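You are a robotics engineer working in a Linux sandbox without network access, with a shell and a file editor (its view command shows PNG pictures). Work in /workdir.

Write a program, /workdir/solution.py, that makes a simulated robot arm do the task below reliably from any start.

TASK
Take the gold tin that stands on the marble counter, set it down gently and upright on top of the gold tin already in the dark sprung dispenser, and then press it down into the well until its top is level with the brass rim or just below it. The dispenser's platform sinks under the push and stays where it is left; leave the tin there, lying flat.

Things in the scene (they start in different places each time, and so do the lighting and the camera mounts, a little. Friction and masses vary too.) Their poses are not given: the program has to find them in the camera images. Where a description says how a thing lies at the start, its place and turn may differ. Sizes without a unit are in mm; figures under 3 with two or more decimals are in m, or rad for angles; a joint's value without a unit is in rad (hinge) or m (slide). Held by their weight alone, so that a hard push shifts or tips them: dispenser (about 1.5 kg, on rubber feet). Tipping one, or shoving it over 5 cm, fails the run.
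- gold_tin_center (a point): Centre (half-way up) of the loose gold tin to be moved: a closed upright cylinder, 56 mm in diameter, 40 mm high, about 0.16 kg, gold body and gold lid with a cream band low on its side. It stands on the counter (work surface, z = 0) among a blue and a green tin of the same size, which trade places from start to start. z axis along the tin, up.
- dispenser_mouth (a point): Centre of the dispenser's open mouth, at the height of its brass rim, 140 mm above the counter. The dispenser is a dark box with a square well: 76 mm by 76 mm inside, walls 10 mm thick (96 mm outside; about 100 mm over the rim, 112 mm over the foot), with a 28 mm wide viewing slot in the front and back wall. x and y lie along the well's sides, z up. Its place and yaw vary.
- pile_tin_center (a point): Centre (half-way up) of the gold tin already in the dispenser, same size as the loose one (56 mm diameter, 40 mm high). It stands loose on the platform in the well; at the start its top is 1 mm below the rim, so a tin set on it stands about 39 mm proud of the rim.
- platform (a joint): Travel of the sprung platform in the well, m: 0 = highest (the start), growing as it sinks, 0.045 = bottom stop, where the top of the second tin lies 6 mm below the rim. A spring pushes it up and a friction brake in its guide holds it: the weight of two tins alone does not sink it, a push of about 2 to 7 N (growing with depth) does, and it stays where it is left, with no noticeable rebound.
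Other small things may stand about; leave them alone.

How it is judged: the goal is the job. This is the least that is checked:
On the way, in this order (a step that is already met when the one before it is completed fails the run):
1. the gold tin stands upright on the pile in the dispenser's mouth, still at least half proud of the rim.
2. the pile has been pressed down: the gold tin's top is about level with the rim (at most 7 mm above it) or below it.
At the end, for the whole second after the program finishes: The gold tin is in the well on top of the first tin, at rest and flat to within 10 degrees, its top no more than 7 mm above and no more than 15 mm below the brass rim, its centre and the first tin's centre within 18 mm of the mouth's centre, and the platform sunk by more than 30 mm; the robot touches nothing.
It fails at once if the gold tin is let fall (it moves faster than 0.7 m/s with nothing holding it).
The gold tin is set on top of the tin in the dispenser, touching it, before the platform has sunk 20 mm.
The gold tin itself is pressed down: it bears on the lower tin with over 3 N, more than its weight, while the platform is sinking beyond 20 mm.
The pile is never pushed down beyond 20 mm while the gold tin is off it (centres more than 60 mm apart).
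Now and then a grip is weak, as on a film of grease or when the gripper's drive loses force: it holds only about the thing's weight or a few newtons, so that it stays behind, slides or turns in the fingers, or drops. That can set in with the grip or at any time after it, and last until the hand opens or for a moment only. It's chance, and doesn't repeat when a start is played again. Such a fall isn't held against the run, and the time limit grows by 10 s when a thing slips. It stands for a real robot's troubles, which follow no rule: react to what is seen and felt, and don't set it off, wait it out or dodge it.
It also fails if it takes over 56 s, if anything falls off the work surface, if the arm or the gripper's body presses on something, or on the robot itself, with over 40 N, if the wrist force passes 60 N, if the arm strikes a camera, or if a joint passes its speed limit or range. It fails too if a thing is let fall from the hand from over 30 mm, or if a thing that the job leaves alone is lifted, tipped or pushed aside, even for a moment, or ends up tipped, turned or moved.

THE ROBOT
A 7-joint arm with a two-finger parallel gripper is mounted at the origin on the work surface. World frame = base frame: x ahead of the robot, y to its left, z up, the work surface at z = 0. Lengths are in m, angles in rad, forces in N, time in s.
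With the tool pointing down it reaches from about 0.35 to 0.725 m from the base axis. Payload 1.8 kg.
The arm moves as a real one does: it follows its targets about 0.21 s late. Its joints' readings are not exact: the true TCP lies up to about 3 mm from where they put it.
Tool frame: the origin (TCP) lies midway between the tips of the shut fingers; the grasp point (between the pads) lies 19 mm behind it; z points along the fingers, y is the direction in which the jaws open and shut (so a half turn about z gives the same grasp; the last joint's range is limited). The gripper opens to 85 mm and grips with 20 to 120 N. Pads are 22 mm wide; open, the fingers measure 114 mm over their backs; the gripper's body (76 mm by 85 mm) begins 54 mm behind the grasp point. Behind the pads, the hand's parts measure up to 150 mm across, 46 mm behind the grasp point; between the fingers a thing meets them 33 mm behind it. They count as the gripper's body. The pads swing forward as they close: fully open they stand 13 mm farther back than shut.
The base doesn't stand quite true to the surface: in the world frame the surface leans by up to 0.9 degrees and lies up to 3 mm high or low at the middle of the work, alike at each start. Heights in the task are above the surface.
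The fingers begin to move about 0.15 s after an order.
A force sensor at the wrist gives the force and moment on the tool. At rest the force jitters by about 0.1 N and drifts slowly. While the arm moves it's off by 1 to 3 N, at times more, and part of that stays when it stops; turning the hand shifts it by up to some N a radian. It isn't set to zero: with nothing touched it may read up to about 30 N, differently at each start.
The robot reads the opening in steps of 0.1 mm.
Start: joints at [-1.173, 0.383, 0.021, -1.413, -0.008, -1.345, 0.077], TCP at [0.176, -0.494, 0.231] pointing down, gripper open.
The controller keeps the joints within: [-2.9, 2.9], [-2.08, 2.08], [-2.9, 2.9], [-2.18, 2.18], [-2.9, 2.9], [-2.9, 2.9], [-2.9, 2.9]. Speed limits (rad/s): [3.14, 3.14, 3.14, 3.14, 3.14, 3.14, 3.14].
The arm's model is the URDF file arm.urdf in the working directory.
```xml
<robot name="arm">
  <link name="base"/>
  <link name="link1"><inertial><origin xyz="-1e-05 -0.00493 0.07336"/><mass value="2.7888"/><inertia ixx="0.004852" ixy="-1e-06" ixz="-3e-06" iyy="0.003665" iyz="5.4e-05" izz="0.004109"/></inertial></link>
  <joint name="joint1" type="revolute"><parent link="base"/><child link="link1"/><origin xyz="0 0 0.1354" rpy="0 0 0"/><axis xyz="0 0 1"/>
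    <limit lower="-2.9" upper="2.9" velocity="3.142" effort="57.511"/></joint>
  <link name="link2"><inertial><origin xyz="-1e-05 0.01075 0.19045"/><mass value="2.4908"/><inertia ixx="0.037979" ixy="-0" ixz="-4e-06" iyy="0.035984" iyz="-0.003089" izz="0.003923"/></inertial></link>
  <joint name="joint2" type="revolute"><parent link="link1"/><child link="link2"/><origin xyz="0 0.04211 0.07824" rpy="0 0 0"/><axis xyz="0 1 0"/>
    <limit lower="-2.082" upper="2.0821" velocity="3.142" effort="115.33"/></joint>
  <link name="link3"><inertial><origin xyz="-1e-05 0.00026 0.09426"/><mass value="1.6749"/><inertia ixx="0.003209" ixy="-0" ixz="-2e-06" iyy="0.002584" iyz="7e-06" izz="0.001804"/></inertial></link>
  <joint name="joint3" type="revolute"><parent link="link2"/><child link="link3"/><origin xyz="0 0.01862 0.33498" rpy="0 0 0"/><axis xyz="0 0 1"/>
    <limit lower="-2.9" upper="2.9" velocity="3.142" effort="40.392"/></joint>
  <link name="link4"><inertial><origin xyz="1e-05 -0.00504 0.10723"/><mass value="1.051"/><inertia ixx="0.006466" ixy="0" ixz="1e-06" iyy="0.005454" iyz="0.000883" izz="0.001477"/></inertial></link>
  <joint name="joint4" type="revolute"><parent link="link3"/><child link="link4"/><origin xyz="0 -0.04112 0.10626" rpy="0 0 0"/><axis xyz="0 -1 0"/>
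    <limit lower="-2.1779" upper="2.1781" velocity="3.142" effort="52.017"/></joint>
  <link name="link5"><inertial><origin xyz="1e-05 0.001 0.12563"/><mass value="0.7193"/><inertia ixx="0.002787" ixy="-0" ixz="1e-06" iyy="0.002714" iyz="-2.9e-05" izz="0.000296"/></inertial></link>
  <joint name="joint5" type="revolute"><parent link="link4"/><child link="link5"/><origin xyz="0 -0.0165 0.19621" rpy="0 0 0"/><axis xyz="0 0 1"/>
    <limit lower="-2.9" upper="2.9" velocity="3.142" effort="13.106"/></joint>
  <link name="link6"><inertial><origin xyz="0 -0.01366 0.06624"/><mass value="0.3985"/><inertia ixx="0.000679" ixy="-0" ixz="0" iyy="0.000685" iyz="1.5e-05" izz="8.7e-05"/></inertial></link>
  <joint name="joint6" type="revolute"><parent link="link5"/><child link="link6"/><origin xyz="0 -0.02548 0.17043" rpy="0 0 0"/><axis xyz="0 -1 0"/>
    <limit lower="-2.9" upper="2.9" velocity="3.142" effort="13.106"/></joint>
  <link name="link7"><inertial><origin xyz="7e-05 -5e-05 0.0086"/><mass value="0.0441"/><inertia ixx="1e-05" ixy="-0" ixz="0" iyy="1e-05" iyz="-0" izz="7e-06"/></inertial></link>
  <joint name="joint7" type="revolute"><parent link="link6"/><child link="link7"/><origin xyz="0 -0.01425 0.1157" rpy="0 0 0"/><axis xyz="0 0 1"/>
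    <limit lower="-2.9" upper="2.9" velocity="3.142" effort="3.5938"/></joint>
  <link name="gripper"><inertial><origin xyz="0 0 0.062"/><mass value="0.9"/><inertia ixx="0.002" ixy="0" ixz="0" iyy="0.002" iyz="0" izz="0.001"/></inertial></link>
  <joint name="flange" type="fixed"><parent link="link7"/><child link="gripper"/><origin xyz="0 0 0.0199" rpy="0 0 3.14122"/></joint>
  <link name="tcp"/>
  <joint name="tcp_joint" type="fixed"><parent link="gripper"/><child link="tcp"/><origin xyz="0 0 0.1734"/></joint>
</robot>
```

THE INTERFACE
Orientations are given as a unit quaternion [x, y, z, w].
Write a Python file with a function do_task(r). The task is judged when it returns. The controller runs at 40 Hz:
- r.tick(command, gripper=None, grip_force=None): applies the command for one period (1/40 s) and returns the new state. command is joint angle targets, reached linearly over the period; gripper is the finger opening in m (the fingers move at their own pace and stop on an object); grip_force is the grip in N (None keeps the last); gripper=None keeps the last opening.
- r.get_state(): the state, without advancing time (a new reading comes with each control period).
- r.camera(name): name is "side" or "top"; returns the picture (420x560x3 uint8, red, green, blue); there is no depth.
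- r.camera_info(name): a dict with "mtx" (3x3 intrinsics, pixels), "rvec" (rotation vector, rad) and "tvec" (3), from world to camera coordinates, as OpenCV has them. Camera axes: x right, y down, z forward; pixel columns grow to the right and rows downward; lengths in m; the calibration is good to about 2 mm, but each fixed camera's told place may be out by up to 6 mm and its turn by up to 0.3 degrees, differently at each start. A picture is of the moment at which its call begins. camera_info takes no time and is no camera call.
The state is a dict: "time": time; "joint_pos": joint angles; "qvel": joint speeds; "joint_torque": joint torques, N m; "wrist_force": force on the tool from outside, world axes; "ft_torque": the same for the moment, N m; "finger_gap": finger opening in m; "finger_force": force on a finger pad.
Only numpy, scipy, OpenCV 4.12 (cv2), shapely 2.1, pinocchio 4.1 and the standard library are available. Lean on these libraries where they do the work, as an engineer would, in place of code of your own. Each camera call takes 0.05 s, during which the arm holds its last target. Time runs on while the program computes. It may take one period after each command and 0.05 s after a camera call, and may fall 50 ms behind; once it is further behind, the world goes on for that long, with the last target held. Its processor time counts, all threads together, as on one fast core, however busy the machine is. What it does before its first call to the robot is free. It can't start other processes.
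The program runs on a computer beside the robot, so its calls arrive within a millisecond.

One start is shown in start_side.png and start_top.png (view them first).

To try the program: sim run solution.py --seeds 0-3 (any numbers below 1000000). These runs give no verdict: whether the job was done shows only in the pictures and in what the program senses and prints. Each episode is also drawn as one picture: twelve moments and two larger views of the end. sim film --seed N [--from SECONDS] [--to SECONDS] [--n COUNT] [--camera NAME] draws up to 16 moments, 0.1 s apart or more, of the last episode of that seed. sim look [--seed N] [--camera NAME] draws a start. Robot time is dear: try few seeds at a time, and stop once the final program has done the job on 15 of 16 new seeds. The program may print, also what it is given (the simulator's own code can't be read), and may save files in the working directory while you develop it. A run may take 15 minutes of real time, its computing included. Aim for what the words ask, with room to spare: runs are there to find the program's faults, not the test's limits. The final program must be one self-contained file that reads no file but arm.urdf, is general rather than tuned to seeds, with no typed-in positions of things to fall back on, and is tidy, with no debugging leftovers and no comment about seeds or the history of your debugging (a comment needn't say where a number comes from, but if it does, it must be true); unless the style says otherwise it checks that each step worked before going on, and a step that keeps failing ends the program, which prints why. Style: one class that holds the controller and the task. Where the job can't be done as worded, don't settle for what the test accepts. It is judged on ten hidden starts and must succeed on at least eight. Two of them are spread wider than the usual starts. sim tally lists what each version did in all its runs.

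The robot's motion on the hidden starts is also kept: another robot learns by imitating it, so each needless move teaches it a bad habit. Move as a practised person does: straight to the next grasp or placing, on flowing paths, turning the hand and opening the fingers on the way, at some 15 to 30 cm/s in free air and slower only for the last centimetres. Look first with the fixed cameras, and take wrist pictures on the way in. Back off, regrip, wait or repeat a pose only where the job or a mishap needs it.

View /workdir/start_side.png

View /workdir/start_top.png

```bash
cd /workdir; ls -la; sim --help; cat arm.urdf | head -5; nproc; python -V
```

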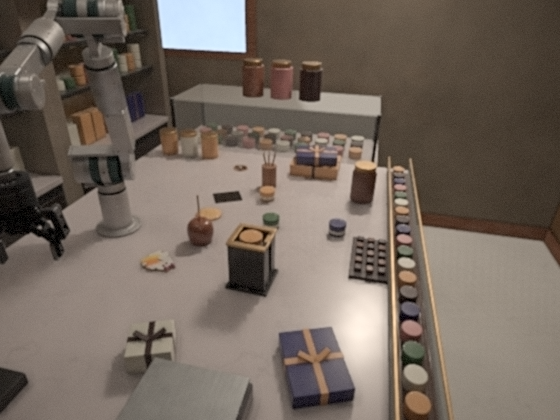

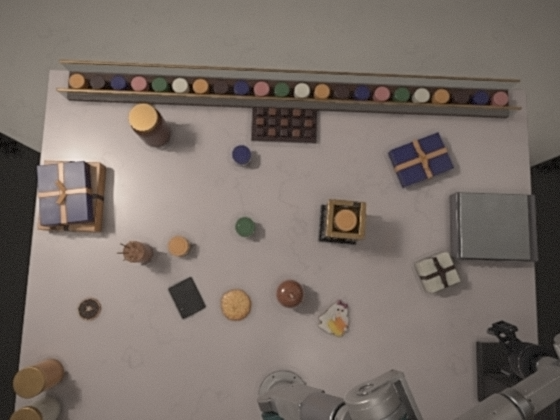

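```text
total 632
drwxr-xr-x  3 agent agent   4096 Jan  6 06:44 .
drwxr-xr-x 23 root  root    4096 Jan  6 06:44 ..
-rw-r--r--  1 agent agent   3451 Jan  1  1970 arm.urdf
drwxr-xr-x  2 agent agent   4096 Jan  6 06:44 pics
-rw-r--r--  1 agent agent 323034 Jan  1  1970 start_side.png
-rw-r--r--  1 agent agent 303495 Jan  1  1970 start_top.png
usage: sim [-h] {run,look,film,tally} ...

positional arguments:
  {run,look,film,tally}

options:
  -h, --help            show this help message and exit
<robot name="arm">
  <link name="base"/>
  <link name="link1"><inertial><origin xyz="-1e-05 -0.00493 0.07336"/><mass value="2.7888"/><inertia ixx="0.004852" ixy="-1e-06" ixz="-3e-06" iyy="0.003665" iyz="5.4e-05" izz="0.004109"/></inertial></link>
  <joint name="joint1" type="revolute"><parent link="base"/><child link="link1"/><origin xyz="0 0 0.1354" rpy="0 0 0"/><axis xyz="0 0 1"/>
    <limit lower="-2.9" upper="2.9" velocity="3.142" effort="57.511"/></joint>
4
Python 3.13.15
```

```bash
cd /workdir; for c in run look film tally; do sim $c --help; done; ls pics; for s in 1 2 3; do sim look --seed $s; done
```

```text
usage: sim run [-h] [--seeds SEEDS] [--film] program

positional arguments:
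  program

options:
  -h, --help     show this help message and exit
  --seeds SEEDS
  --film
usage: sim look [-h] [--seed SEED] [--camera CAMERA]

options:
  -h, --help       show this help message and exit
  --seed SEED
  --camera CAMERA
usage: sim film [-h] [--seed SEED] [--from START] [--to STOP] [--n N]
                [--camera CAMERA]

options:
  -h, --help       show this help message and exit
  --seed SEED
  --from START
  --to STOP
  --n N
  --camera CAMERA
usage: sim tally [-h] [program]

positional arguments:
  program

options:
  -h, --help  show this help message and exit
picture: /workdir/pics/look_1.png
picture: /workdir/pics/look_2.png
picture: /workdir/pics/look_3.png
```

```bash
cd /workdir; mkdir -p data; cat > cap.py <<'E'
import numpy as np, pickle, time, glob
def do_task(r):
    d={}
    for c in ("top","side"):
        d[c]=[r.camera(c) for _ in range(2)]
        d[c+"_info"]=r.camera_info(c)
    d["state"]=r.get_state()
    n=len(glob.glob("data/cap_*.pkl"))
    pickle.dump(d,open(f"data/cap_{n}.pkl","wb"))
    print(n,d["top_info"],d["side_info"],d["state"])
E
sim run cap.py --seeds 0-3; ls data pics
```

View /workdir/pics/look_1.png

```text
seed 0: ran (1.5 s)
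  peaks (forces smoothed over 0.04 s; joint_speed as a share of its limit): {'wrist_N': 0.2, 'joint_speed': 0.01}
  printed:
    3 {'mtx': array([[419.18672371,   0.        , 280.70651536],
           [  0.        , 419.18672371, 218.29621064],
           [  0.        ,   0.        ,   1.        ]]), 'rvec': array([ 2.13096405, -2.14659563,  0.17154205]), 'tvec': array([0.03111369, 0.52992815, 1.17318188])} {'mtx': array([[395.88361837,   0.        , 280.02864293],
           [  0.        , 395.88361837, 205.06934525],
           [  0.        ,   0.        ,   1.        ]]), 'rvec': array([ 2.05554949,  0.23099829, -0.11465699]), 'tvec': array([-0.51623242,  0.05605012,  1.26108828])} {'time': 0.2, 'joint_pos': array([-1.16986063,  0.38337976,  0.02575771, -1.41348127,  0.00358376,
           -1.34603516,  0.07672926]), 'qvel': array([-0.00014173, -0.00189514, -0.00037283, -0.00083932,  0.00062286,
           -0.00062506, -0.00029444]), 'joint_torque': array([-4.86383608e-01, -2.27083636e+01, -9.40077111e-01,  1.06990603e+01,
           -3.94852411e-01,  5.27063876e-03,  5.70292393e-03]), 'wrist_force': array([ 1.72361564,  4.01098495, -7.10102764]), 'ft_torque': array([ 0.12439456, -0.00133919,  0.05107878]), 'finger_force': 0.0, 'finger_gap': 0.085432}
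seed 1: ran (1.5 s)
  peaks (forces smoothed over 0.04 s; joint_speed as a share of its limit): {'wrist_N': 0.2, 'joint_speed': 0.01}
  printed:
    2 {'mtx': array([[419.18672371,   0.        , 280.70651536],
           [  0.        , 419.18672371, 218.29621064],
           [  0.        ,   0.        ,   1.        ]]), 'rvec': array([ 2.11081169, -2.15481769,  0.17553721]), 'tvec': array([0.05130625, 0.52361688, 1.19331067])} {'mtx': array([[395.88361837,   0.        , 280.02864293],
           [  0.        , 395.88361837, 205.06934525],
           [  0.        ,   0.        ,   1.        ]]), 'rvec': array([ 2.07533765,  0.19455322, -0.13797948]), 'tvec': array([-0.51400994,  0.0771819 ,  1.25758888])} {'time': 0.2, 'joint_pos': array([-1.16988308,  0.38342309,  0.02575498, -1.41347754,  0.0035984 ,
           -1.3460329 ,  0.07675247]), 'qvel': array([-1.75989700e-03, -2.51352919e-04, -2.31158934e-03, -2.09520390e-03,
            1.72506004e-03,  8.25138449e-05,  1.59679523e-04]), 'joint_torque': array([-4.90859044e-01, -2.27137287e+01, -9.31248743e-01,  1.07025259e+01,
           -4.00693911e-01,  5.39849758e-03,  2.39544735e-03]), 'wrist_force': array([ 0.42266538, -4.35092087, -2.0128957 ]), 'ft_torque': array([ 0.00039743, -0.00073455,  0.00649754]), 'finger_force': 0.0, 'finger_gap': 0.085432}
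seed 2: ran (1.5 s)
  peaks (forces smoothed over 0.04 s; joint_speed as a share of its limit): {'wrist_N': 0.2, 'joint_speed': 0.01}
  printed:
    1 {'mtx': array([[419.18672371,   0.        , 280.70651536],
           [  0.        , 419.18672371, 218.29621064],
           [  0.        ,   0.        ,   1.        ]]), 'rvec': array([ 2.16278185, -2.13284908,  0.20154087]), 'tvec': array([0.01893702, 0.53192896, 1.20168005])} {'mtx': array([[395.88361837,   0.        , 280.02864293],
           [  0.        , 395.88361837, 205.06934525],
           [  0.        ,   0.        ,   1.        ]]), 'rvec': array([ 2.09800522,  0.22756628, -0.10264564]), 'tvec': array([-0.52778104,  0.04546516,  1.26145663])} {'time': 0.2, 'joint_pos': array([-1.16986626,  0.38341365,  0.02576799, -1.41344168,  0.00360691,
           -1.34603833,  0.07674516]), 'qvel': array([-0.00019489, -0.00146106, -0.00140969, -0.0011694 ,  0.00080044,
           -0.00048447, -0.00089415]), 'joint_torque': array([-4.97947215e-01, -2.27047796e+01, -9.33371445e-01,  1.07008662e+01,
           -3.90692624e-01,  3.37628365e-03,  7.60264838e-03]), 'wrist_force': array([-0.45498234, -1.9486758 , -6.40192543]), 'ft_torque': array([ 0.01997834, -0.09392368,  0.02014202]), 'finger_force': 0.0, 'finger_gap': 0.085432}
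seed 3: ran (1.5 s)
  peaks (forces smoothed over 0.04 s; joint_speed as a share of its limit): {'wrist_N': 0.2, 'joint_speed': 0.01}
  printed:
    0 {'mtx': array([[419.18672371,   0.        , 280.70651536],
           [  0.        , 419.18672371, 218.29621064],
           [  0.        ,   0.        ,   1.        ]]), 'rvec': array([ 2.17199199, -2.12316911,  0.13225768]), 'tvec': array([0.04256627, 0.51060191, 1.21229199])} {'mtx': array([[395.88361837,   0.        , 280.02864293],
           [  0.        , 395.88361837, 205.06934525],
           [  0.        ,   0.        ,   1.        ]]), 'rvec': array([ 2.06292014,  0.22880096, -0.11371665]), 'tvec': array([-0.50296182,  0.06211402,  1.23691093])} {'time': 0.2, 'joint_pos': array([-1.16988564,  0.38341043,  0.02575563, -1.41348621,  0.0035925 ,
           -1.34601263,  0.07674258]), 'qvel': array([-0.00289519, -0.00049216, -0.00278323, -0.00138508,  0.00106083,
           -0.00245565, -0.00047152]), 'joint_torque': array([-4.90986620e-01, -2.27138095e+01, -9.36865408e-01,  1.06917713e+01,
           -3.98006865e-01, -1.68429306e-03, -9.68912922e-03]), 'wrist_force': array([ 1.81910233, -0.33460645,  0.72384074]), 'ft_torque': array([-0.01529274, -0.01989307,  0.02036115]), 'finger_force': 0.0, 'finger_gap': 0.085432}
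4 run
data:
cap_0.pkl
cap_1.pkl
cap_2.pkl
cap_3.pkl

pics:
look_1.png
look_2.png
look_3.png
```

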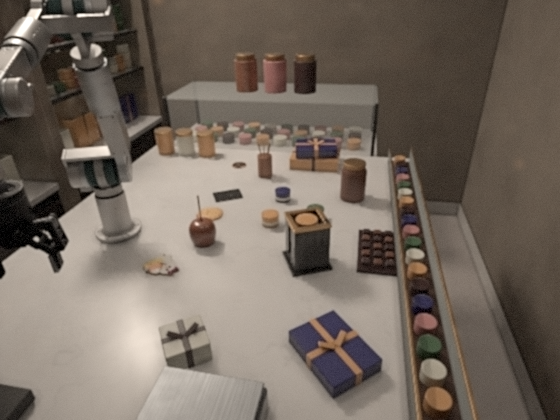

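```bash
cd /workdir; cat > v.py <<'E'
import pickle,cv2,numpy as np
ims=[];cr=[]
for n in range(4):
    d=pickle.load(open(f"data/cap_{n}.pkl","rb"))
    ims.append(d["top"][0][:,:,::-1])
    row=[]
    for c in("top","side"):
        i=d[c+"_info"];R=cv2.Rodrigues(i["rvec"])[0];print(c,-R.T@i["tvec"],R[2])
    print(np.std(d["top"][0].astype(float)-d["top"][1])/1.41)
    cr.append(np.hstack([cv2.resize(d["top"][0][130:290,150:410,::-1],None,fx=3.5,fy=3.5,interpolation=cv2.INTER_CUBIC),cv2.resize(d["side"][0][150:310,190:380,::-1],None,fx=3.5,fy=3.5,interpolation=cv2.INTER_CUBIC)]))
cv2.imwrite("pics/a.png",np.vstack([np.hstack(ims[:2]),np.hstack(ims[2:])]))
cv2.imwrite("pics/b.png",np.vstack(cr[:2]));cv2.imwrite("pics/c.png",np.vstack(cr[2:]))
E
python v.py
```

View /workdir/pics/a.png

View /workdir/pics/b.png

View /workdir/pics/c.png

```text
top [0.34411073 0.03957804 1.26972417] [ 0.13267832  0.01169915 -0.9910901 ]
side [ 0.7033258  -0.92672306  0.65825115] [-0.17687137  0.85819882 -0.48188308]
2.063668687614406
top [0.3300204  0.05557481 1.27096025] [ 0.16195972 -0.02348081 -0.98651797]
side [ 0.71977645 -0.93289333  0.69535935] [-0.16539919  0.84274054 -0.51228068]
1.9779399044908925
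top [0.31880325 0.03911123 1.26397473] [ 0.1663038   0.00111663 -0.98607393]
side [ 0.72288132 -0.93593305  0.67317529] [-0.17902579  0.85383165 -0.48879575]
2.1497215182646556
top [0.33735315 0.02889151 1.24237907] [ 0.15861153 -0.00135886 -0.98734013]
side [ 0.72378395 -0.9505764   0.6576644 ] [-0.17909161  0.86120897 -0.4756525 ]
1.9786206188929327
```

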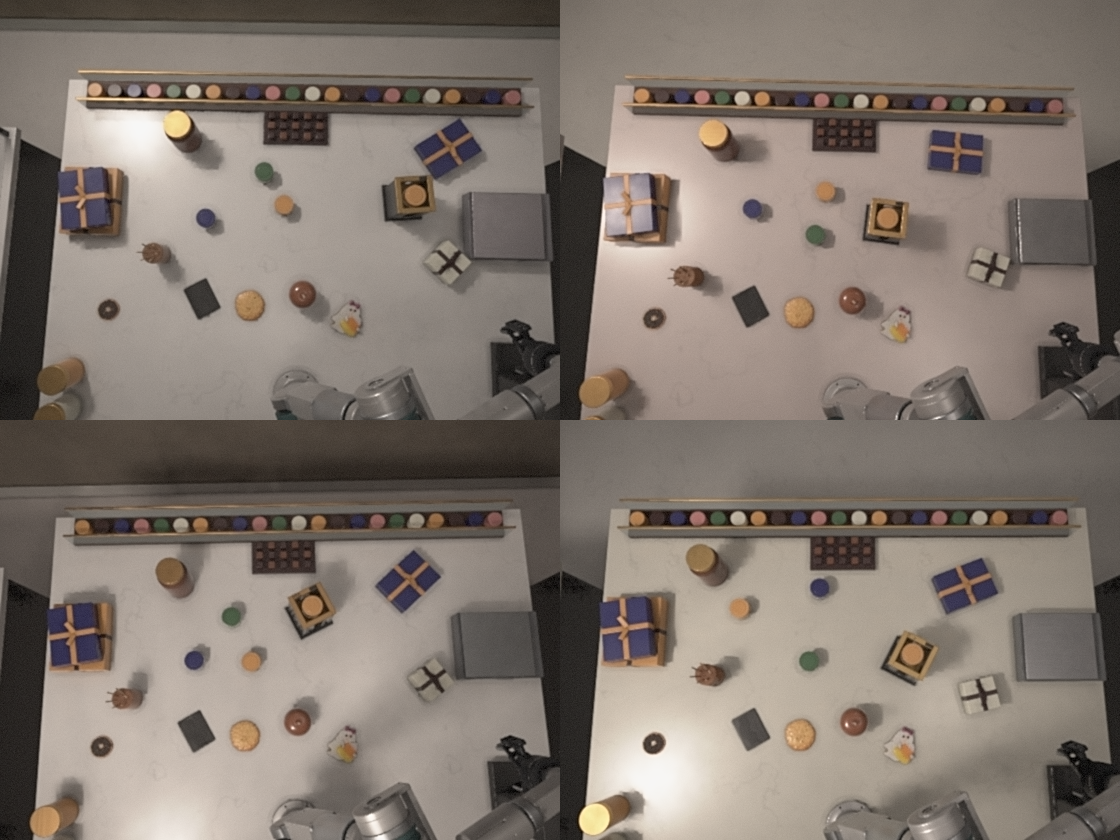

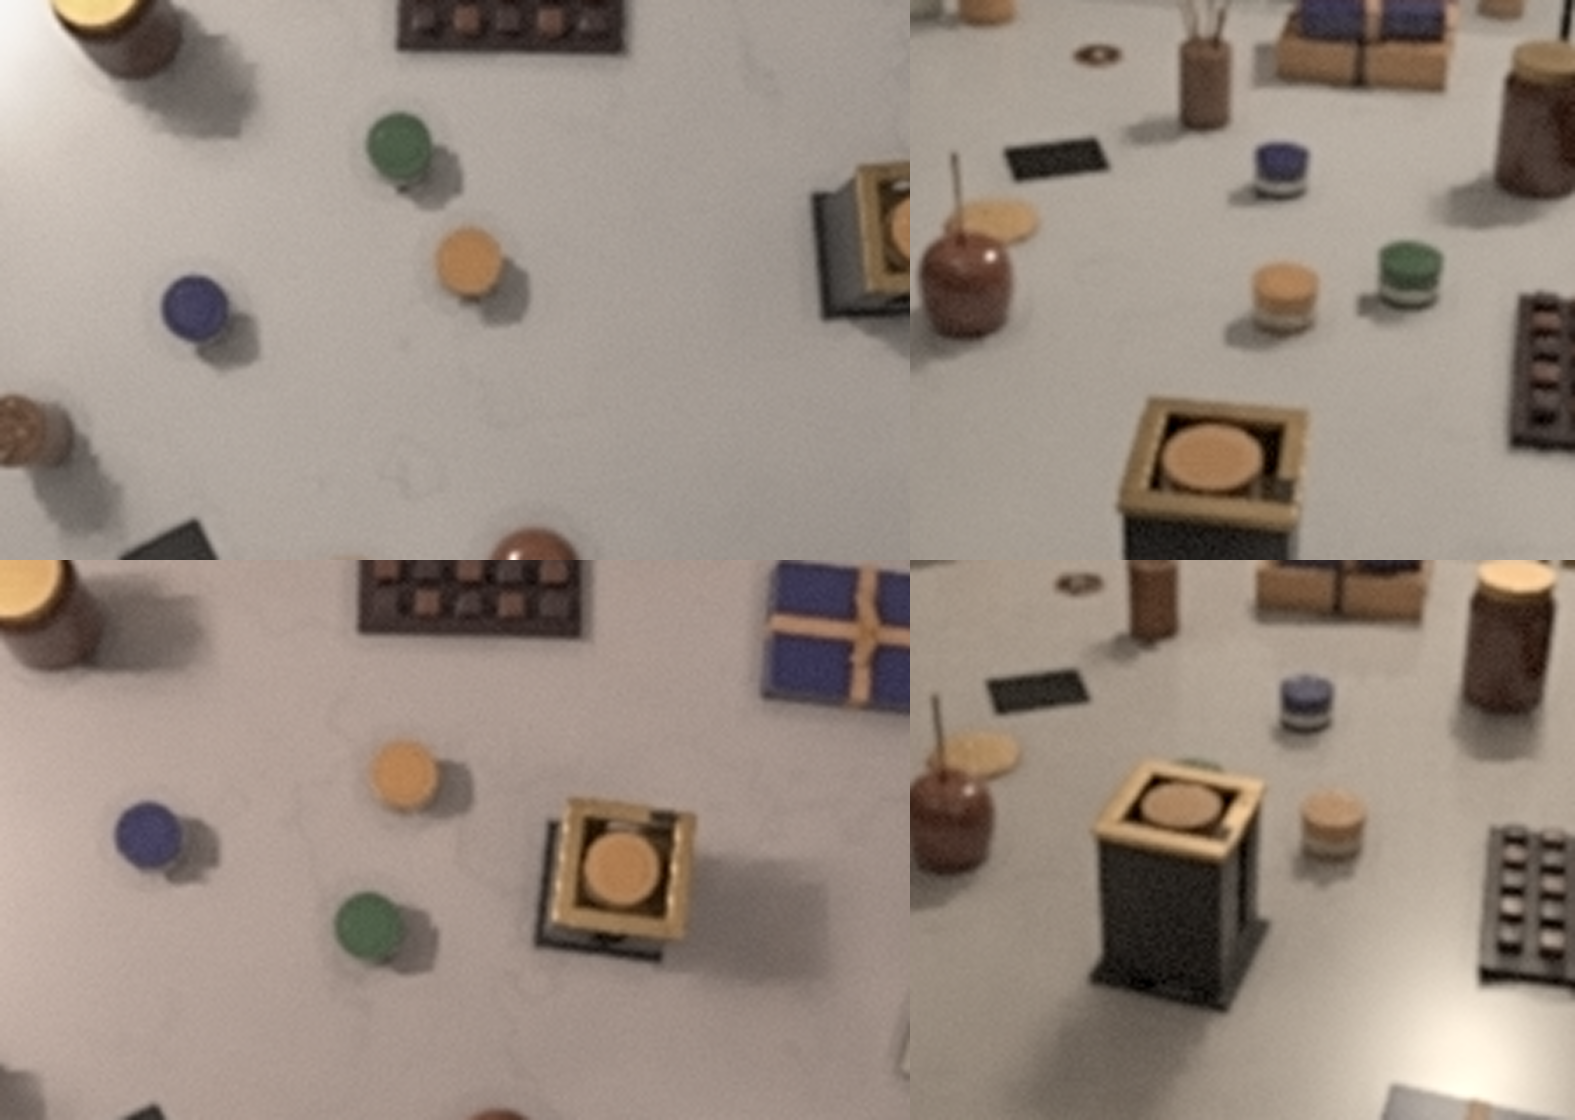

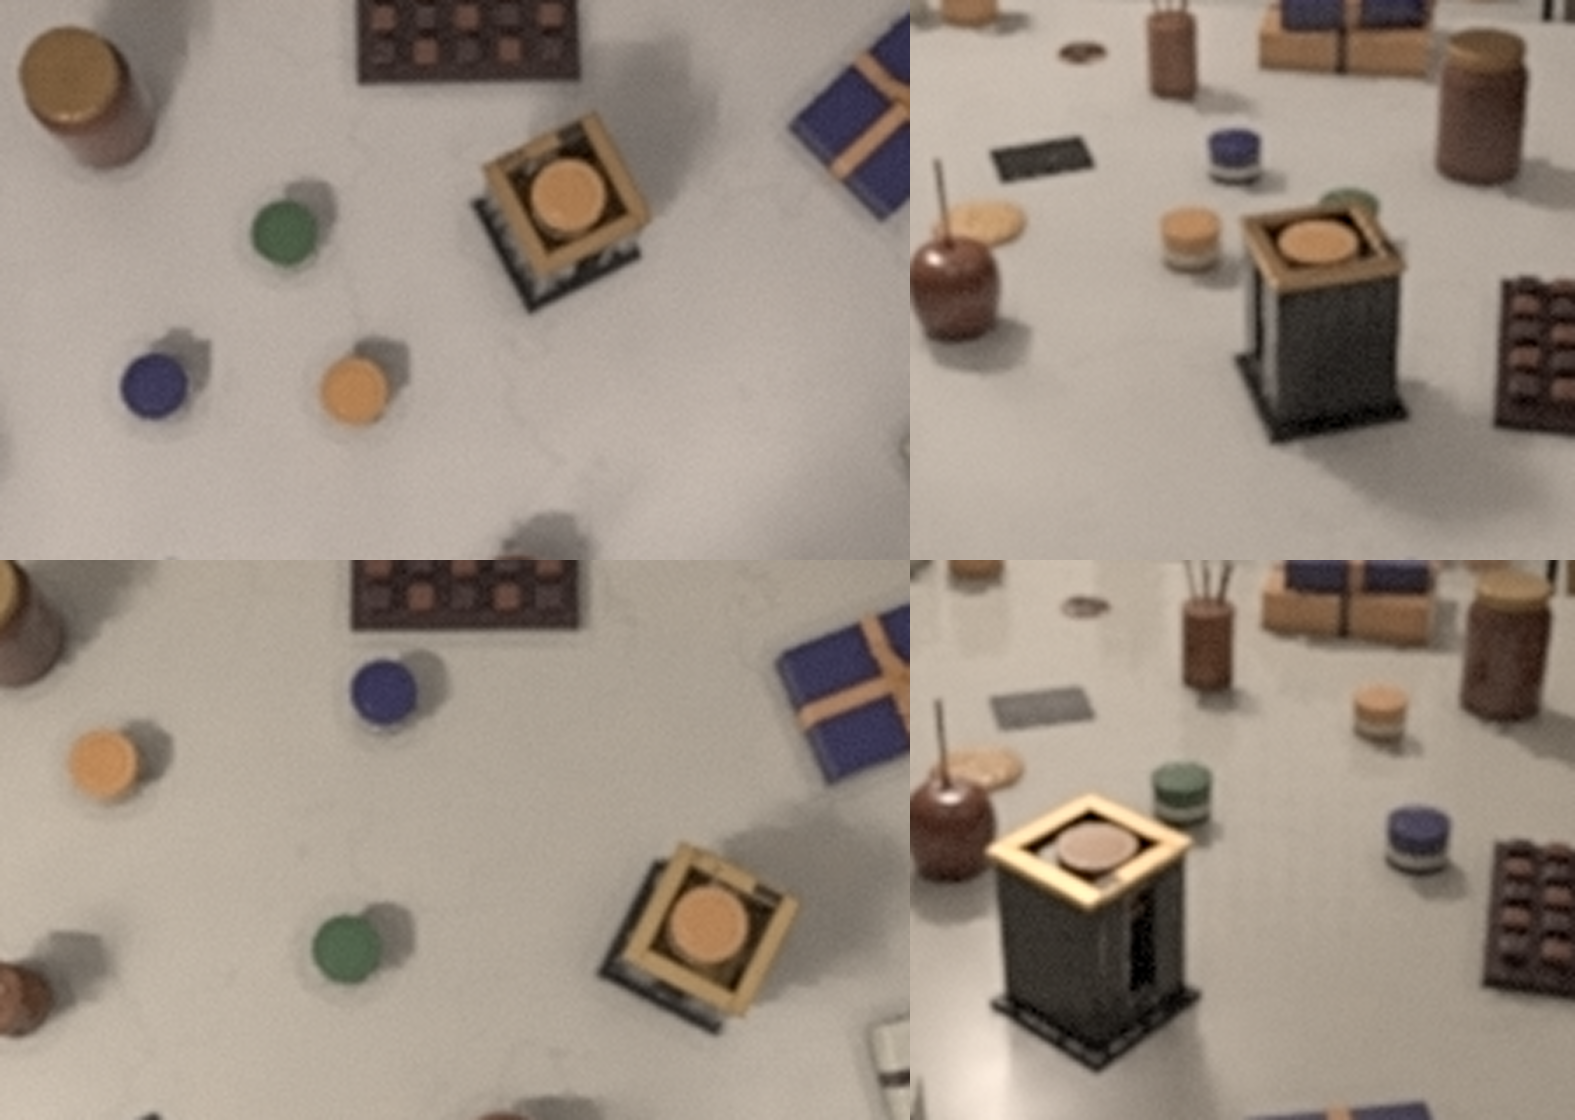

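```bash
cd /workdir; cat > v2.py <<'E'
import pickle,cv2,numpy as np
def rect(img,i,z,c,half,res):
    R=cv2.Rodrigues(i["rvec"])[0];n=int(2*half/res)
    A=np.array([[0,-res,c[0]+half],[-res,0,c[1]+half],[0,0,z]]);A[:,2]+=0
    H=i["mtx"]@(R@A+np.outer(i["tvec"],[0,0,1]))
    return cv2.warpPerspective(img,H,(n,n),flags=cv2.INTER_CUBIC|cv2.WARP_INVERSE_MAP)
def back(i,uv,z):
    R=cv2.Rodrigues(i["rvec"])[0];C=-R.T@i["tvec"];d=R.T@np.linalg.solve(i["mtx"],[*uv,1]);return C+d*(z-C[2])/d[2]
P=[((284,205),(414,194)),((265,190),(328,218)),((251,241),(312,186)),((179,188),(352,234))]
rows=[]
for n in range(4):
    d=pickle.load(open(f"data/cap_{n}.pkl","rb"));row=[]
    for uv,z in zip(P[n],(.04,.14)):
        c=back(d["top_info"],uv,z);print(n,c)
        for cam in("top","side"):
            im=rect(d[cam][0],d[cam+"_info"],z,c,.08,.0005);row.append(im[:,:,::-1].copy())
            cv2.circle(row[-1],(160,160),56,(255,0,0),1)
            print(cam,cv2.cvtColor(im,cv2.COLOR_RGB2LAB)[160,160],im[160,160],im[160,245],im[5,5])
    rows.append(np.hstack(row))
cv2.imwrite("pics/a.png",np.vstack(rows))
import pinocchio as pin
m=pin.buildModelFromUrdf("arm.urdf");dd=m.createData();pin.framesForwardKinematics(m,dd,d["state"]["joint_pos"]);print(dd.oMf[m.getFrameId("tcp")])
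E
python v2.py
```

View /workdir/pics/a.png

```text
0 [0.54881678 0.04523606 0.04      ]
top [140 141 158] [168 122  80] [156 148 140] [ 98 100  87]
side [148 140 155] [174 131  92] [119  89  63] [178 172 159]
0 [ 0.57039118 -0.30972676  0.14      ]
top [129 140 156] [154 112  74] [131 108  79] [163 154 146]
side [139 140 155] [165 122  84] [136 110  80] [173 163 152]
1 [0.61756695 0.07453613 0.04      ]
top [149 142 160] [181 130  85] [111  98  92] [178 159 150]
side [160 138 152] [182 144 110] [102  75  52] [179 165 150]
1 [ 0.51860093 -0.10109948  0.14      ]
top [144 142 159] [174 125  81] [165 132  94] [164 147 138]
side [149 138 153] [172 133  97] [203 168 129] [169 155 141]
2 [0.45949378 0.12904419 0.04      ]
top [145 142 160] [176 126  81] [165 155 146] [184 173 163]
side [156 137 151] [177 140 107] [157 118  85] [144 134 123]
2 [ 0.59673401 -0.04760712  0.14      ]
top [141 141 158] [170 123  81] [125  99  74] [172 161 152]
side [156 140 154] [182 139 103] [133  97  67] [180 168 156]
3 [0.62287315 0.32549602 0.04      ]
top [156 142 161] [189 137  89] [106  97  86] [106  88  78]
side [161 139 152] [186 144 110] [121  88  61] [84 65 54]
3 [ 0.47095799 -0.16107458  0.14      ]
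top [152 142 158] [183 134  91] [64 46 25] [173 162 148]
side [181 137 146] [202 167 141] [47 18  0] [183 170 155]
  R =
  0.340723  -0.940094  0.0114711
 -0.940161  -0.340668 0.00649204
-0.0021953 -0.0129966  -0.999913
  p =  0.183164 -0.491577  0.230663
```

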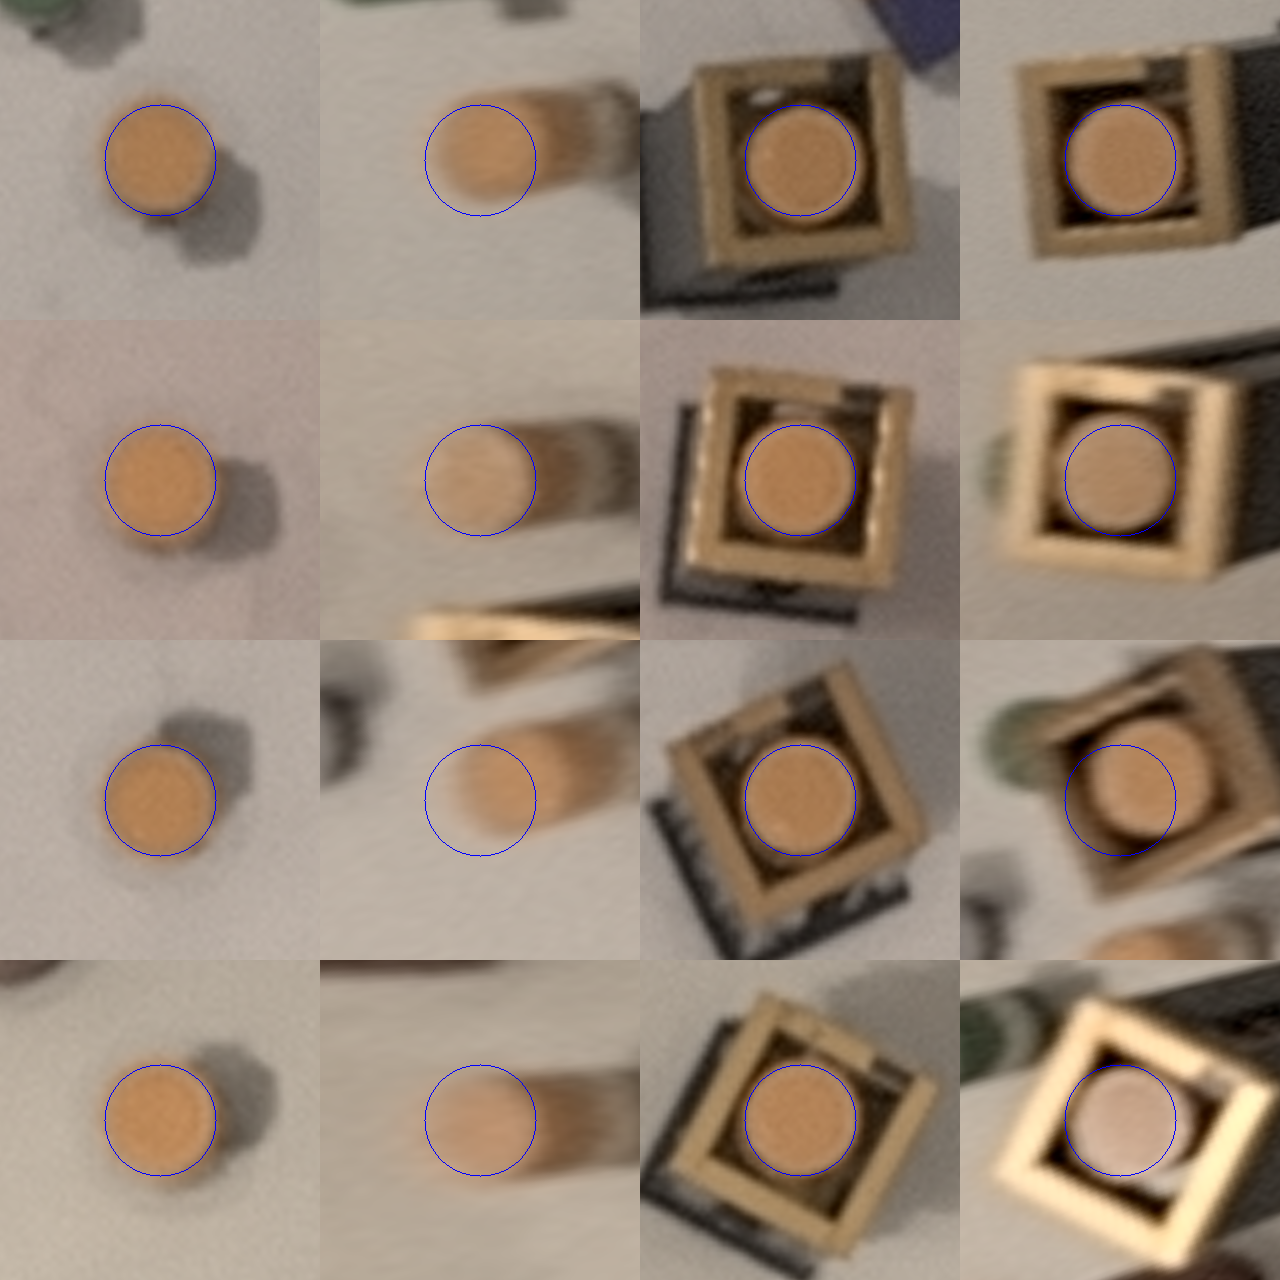

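```bash
cd /workdir; cat > solution.py <<'E'
"""Set the loose gold tin on the pile in the sprung dispenser and press it down to the rim."""
from types import SimpleNamespace

import cv2
import numpy as np
import pinocchio as pin
from scipy.ndimage import map_coordinates
from shapely import affinity
from shapely.geometry import box

DT = 1 / 40
UP = np.array([0.0, 0.0, 1.0])

TIN_R, TIN_H = 0.028, 0.040
BAND_TOP = 0.018
RIM_Z, PILE_Z = 0.140, 0.139
WELL_HALF, RIM_HALF = 0.038, 0.050

MAP_RES = 0.003
MAP_CORNER = np.array([0.15, -0.60])
MAP_SIZE = (230, 400)
REACH = (0.28, 0.78)

FAST, NEAR, CREEP, PRESS = 0.28, 0.08, 0.012, 0.035
ACCEL = 0.7
GRASP_Z = 0.010
OPEN, GRIP = 0.085, 50.0


class Failure(Exception):
    """A step that cannot be completed."""


def unit(angle):
    """Horizontal unit vector(s) at the given heading(s)."""
    return np.stack([np.cos(angle), np.sin(angle), np.zeros_like(angle)], axis=-1)


def smoothstep(s):
    s = np.clip(s, 0.0, 1.0)
    return s * s * (3 - 2 * s)


class TinLoader:
    def __init__(self, r):
        self.r = r
        self.model = pin.buildModelFromUrdf("arm.urdf")
        self.data = self.model.createData()
        self.tcp_frame = self.model.getFrameId("tcp")
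        cv2.setNumThreads(1)

    # ---- pictures

    def look(self, name):
        """Take a picture, scaled so that the counter is white (1, 1, 1)."""
        image = self.r.camera(name).astype(np.float32)
        info = self.r.camera_info(name)
        rot = cv2.Rodrigues(np.asarray(info["rvec"], float))[0]
        shift = np.asarray(info["tvec"], float)
        view = SimpleNamespace(P=np.asarray(info["mtx"]) @ np.c_[rot, shift], eye=-rot.T @ shift)
        grid = np.mgrid[0.3:0.75:20j, -0.35:0.35:30j, 0:0:1j].reshape(3, -1).T
        u, v = np.clip(self.project(view, grid), 0, np.array(image.shape[1::-1]) - 1).astype(int).T
        counter = image[v, u]
        counter = counter[counter.sum(1) >= np.median(counter.sum(1))]
        view.rgb = cv2.GaussianBlur(image, (0, 0), 0.6) / np.median(counter, axis=0)
        red, green, blue = cv2.split(view.rgb)
        view.gold = np.minimum(red - blue, 2.2 * (green - blue))
        view.light = red
        return view

    @staticmethod
    def project(view, points):
        h = np.asarray(points) @ view.P[:, :3].T + view.P[:, 3]
        return h[..., :2] / h[..., 2:]

    @staticmethod
    def plan_view(view, layer, z):
        """Resample a picture layer on the level plane at height z; rows run along x."""
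        to_world = np.array([[0, MAP_RES, MAP_CORNER[0]], [MAP_RES, 0, MAP_CORNER[1]], [0, 0, z], [0, 0, 1]])
        return cv2.warpPerspective(layer, view.P @ to_world, MAP_SIZE[::-1],
                                   flags=cv2.INTER_LINEAR | cv2.WARP_INVERSE_MAP, borderMode=cv2.BORDER_REPLICATE)

    @staticmethod
    def map_points(z):
        cells = np.moveaxis(np.indices(MAP_SIZE), 0, -1)
        return np.dstack([MAP_CORNER + cells * MAP_RES, np.full(MAP_SIZE, z)])

    def best_cell(self, score, z):
        """The place within reach where a plan-view score peaks, and the score there."""
        points = self.map_points(z)
        radius = np.hypot(points[..., 0], points[..., 1])
        score = np.where((radius > REACH[0]) & (radius < REACH[1]), score, -np.inf)
        cell = np.unravel_index(np.argmax(score), MAP_SIZE)
        return points[cell], score[cell], cell

    def fit_outline(self, view, layer, centre, outline, reach):
        """Slide an outline, in pixels, to where the layer falls most across it.

        The outline is (points, tangents, outward directions), relative to centre. Returns the
        point at centre's height that the outline then belongs to, and the mean contrast.
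        """
        points, tangents, outward = outline
        pixels = self.project(view, centre + points)
        along = self.project(view, centre + points + 1e-3 * tangents) - pixels
        normals = along[:, ::-1] * [1, -1] / np.linalg.norm(along, axis=1, keepdims=True)
        away = self.project(view, centre + points + 1e-3 * outward) - pixels
        normals *= np.sign(np.sum(normals * away, axis=1, keepdims=True))
        shift = np.zeros(2)
        for span, step in ((reach, 0.75), (0.75, 0.15)):
            ticks = np.arange(-round(span / step), round(span / step) + 1) * step
            trials = shift + np.stack(np.meshgrid(ticks, ticks), -1).reshape(-1, 2)
            at = pixels + trials[:, None]
            inner, outer = (map_coordinates(layer, (at + side * normals).T[::-1], order=1, mode="nearest")
                            for side in (-0.9, 0.9))
            contrast = np.mean(0.5 * np.tanh((inner - outer) / 0.5), axis=0)
            shift = trials[np.argmax(contrast)]
        ray = np.linalg.solve(view.P[:, :3], [*(self.project(view, centre) + shift), 1.0])
        return view.eye + ray * (centre[2] - view.eye[2]) / ray[2], contrast.max()

    @staticmethod
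    def lid_outline():
        angles = np.linspace(0, 2 * np.pi, 40, endpoint=False)
        return TIN_R * unit(angles), unit(angles + np.pi / 2), unit(angles)

    def tin_outline(self, view, lid):
        """The outline of a standing tin's gold part: the lid behind, the band in front, the flanks."""
        points, tangents, outward = self.lid_outline()
        sight = view.eye - lid
        points[outward @ sight > 0, 2] = BAND_TOP - TIN_H
        if sight[2] > np.hypot(*sight[:2]):
            return points, tangents, outward
        flanks = np.repeat(unit(np.arctan2(sight[1], sight[0]) + np.array([-0.5, 0.5]) * np.pi), 6, axis=0)
        depths = np.tile(np.linspace(-0.002, BAND_TOP - TIN_H + 0.002, 6), 2)
        return (np.r_[points, TIN_R * flanks + np.outer(depths, UP)],
                np.r_[tangents, np.tile(UP, (12, 1))], np.r_[outward, flanks])

    @staticmethod
    def well_outline(yaw):
        """The rim's inner edge; 'outward' leads from the brass into the dark well."""
        sides = np.repeat(yaw + np.arange(4) * np.pi / 2, 10)
        along = np.tile(np.linspace(-0.85, 0.85, 10), 4)[:, None]
        return WELL_HALF * (unit(sides) + along * unit(sides + np.pi / 2)), unit(sides + np.pi / 2), -unit(sides)

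    def find_dispenser(self, top):
        """The mouth's centre, yaw and match score: a bright lid in a dark square in a bright frame."""
        light = np.minimum(self.plan_view(top, top.light, RIM_Z), 1.1)
        gold = self.plan_view(top, top.gold, RIM_Z)
        x, y = np.mgrid[-19:20, -19:20] * MAP_RES
        yaws = np.radians(np.arange(0, 90, 10.0))
        scores = []
        for yaw in yaws:
            square = np.maximum(abs(x * np.cos(yaw) + y * np.sin(yaw)), abs(y * np.cos(yaw) - x * np.sin(yaw)))
            lid, frame = np.hypot(x, y) < TIN_R, (square > WELL_HALF) & (square < RIM_HALF)
            gap = ~lid & (square <= WELL_HALF)
            kernel = (0.5 * lid / lid.sum() + 0.5 * frame / frame.sum() - gap / gap.sum()).astype(np.float32)
            scores.append(cv2.filter2D(0.5 * light + gold, -1, kernel))
        centre, score, cell = self.best_cell(np.max(scores, axis=0), RIM_Z)
        yaws = yaws[np.argmax([s[cell] for s in scores])] + np.radians(np.arange(-7.5, 8, 2.5))
        fits = [self.fit_outline(top, top.light, centre, self.well_outline(yaw), 1.5) for yaw in yaws]
        best = np.argmax([contrast for _, contrast in fits])
        return fits[best][0], yaws[best], score

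    def find_tin(self, top, mouth):
        """The lid centre and match score of the best tin-sized gold disc clear of the dispenser's mouth."""
        gold = cv2.blur(self.plan_view(top, top.gold, TIN_H), (3, 3))

        def ring(radius):
            steps = np.rint(radius / MAP_RES * unit(np.arange(12) * np.pi / 6)[:, :2]).astype(int)
            return np.sort([np.roll(gold, step, axis=(0, 1)) for step in steps], axis=0)

        score = np.minimum(gold, ring(0.7 * TIN_R)[0]) - np.maximum(ring(1.4 * TIN_R)[-4], 0)
        mouth_seen = top.eye + (mouth - top.eye) * (TIN_H - top.eye[2]) / (mouth[2] - top.eye[2])
        score[np.linalg.norm(self.map_points(TIN_H) - mouth_seen, axis=2) < RIM_HALF] = -np.inf
        lid, score, _ = self.best_cell(score, TIN_H)
        return self.fit_outline(top, top.gold, lid, self.tin_outline(top, lid), 1.5)[0], score
E
cat > off.py <<'E'
import pickle,cv2,numpy as np,time,glob,sys
from solution import *
class R:
    def __init__(s,d):s.d=d
    def camera(s,n):return s.d[n][0]
    def camera_info(s,n):return s.d[n+"_info"]
np.set_printoptions(precision=4,suppress=True)
def crop(L,v,items,c,S=8,h=26):
    u=L.project(v,c).astype(int)-h
    im=cv2.warpAffine(np.clip(v.rgb*190,0,255).astype(np.uint8)[:,:,::-1],np.array([[1/S,0,u[0]],[0,1/S,u[1]]]),(2*h*S,2*h*S),flags=cv2.INTER_CUBIC|cv2.WARP_INVERSE_MAP)
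    for c,o in items:
        for p in L.project(v,c+o[0]):cv2.circle(im,tuple(np.rint((p-u)*S).astype(int).tolist()),1,(255,0,0),-1)
    return im
if __name__=="__main__":
  rows=[]
  for f in sorted(glob.glob("data/cap_*.pkl")):
    d=pickle.load(open(f,"rb"));L=TinLoader(R(d));t=time.process_time()
    top,side=L.look("top"),L.look("side")
    m,y,s=L.find_dispenser(top);tin,s2=L.find_tin(top,m)
    p,c=L.fit_outline(top,top.light,m-.001*UP,L.lid_outline(),3)
    ms,c2=L.fit_outline(side,side.light,m,L.well_outline(y),8)
    ps,c3=L.fit_outline(side,side.light,ms-.001*UP,L.lid_outline(),2)
    ts,c4=L.fit_outline(side,side.gold,tin,L.tin_outline(side,tin),7)
    print(f,time.process_time()-t,m,np.degrees(y),s,tin,s2,"\n  pile",(p-m)*1e3,(ps-ms)*1e3,"side-top",(ms-m)*1e3,(ts-tin)*1e3,np.array([c,c2,c3,c4]))
    rows.append(np.hstack([crop(L,top,[(m,L.well_outline(y)),(p,L.lid_outline())],m),crop(L,side,[(ms,L.well_outline(y)),(ps,L.lid_outline())],m),crop(L,top,[(tin,L.tin_outline(top,tin))],tin),crop(L,side,[(ts,L.tin_outline(side,tin))],tin)]))
  cv2.imwrite("pics/a.png",np.vstack(rows))
E
python off.py
```

View /workdir/pics/a.png

```text
data/cap_0.pkl 0.8484351619999999 [ 0.5716 -0.3104  0.14  ] 5.0 0.23249334 [0.552  0.0471 0.04  ] 0.30998725 
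  pile [-2.8689 -2.3987 -1.    ] [-4.3433 -0.0561 -1.    ] side-top [ 3.852  -0.5425  0.    ] [ 2.1426 -2.0218  0.    ] [0.291  0.1964 0.3104 0.1004]
data/cap_1.pkl 0.5607148840000002 [ 0.5208 -0.1002  0.14  ] -7.499999999999999 0.25976583 [0.6173 0.0741 0.04  ] 0.32472384 
  pile [-0.8553  1.2448 -1.    ] [-1.2447  1.8945 -1.    ] side-top [2.8393 1.4086 0.    ] [-0.156  7.7    0.   ] [0.2887 0.2966 0.2693 0.0808]
data/cap_2.pkl 0.5349916549999998 [ 0.6    -0.0463  0.14  ] 24.999999999999996 0.24779546 [0.4595 0.1303 0.04  ] 0.3245447 
  pile [-0.8764 -1.2125 -1.    ] [ 1.6399 -0.4837 -1.    ] side-top [  6.419  -14.3891   0.    ] [  7.8588 -13.1185   0.    ] [0.289  0.1618 0.2935 0.0998]
data/cap_3.pkl 0.5441211629999998 [ 0.4686 -0.1635  0.14  ] 62.49999999999999 0.2497232 [0.6258 0.3271 0.04  ] 0.32059038 
  pile [ 3.6119  1.4656 -1.    ] [ 1.7288  1.8393 -1.    ] side-top [-3.3047 -2.9368  0.    ] [-8.5302  4.138   0.    ] [0.2724 0.3358 0.2651 0.0825]
```

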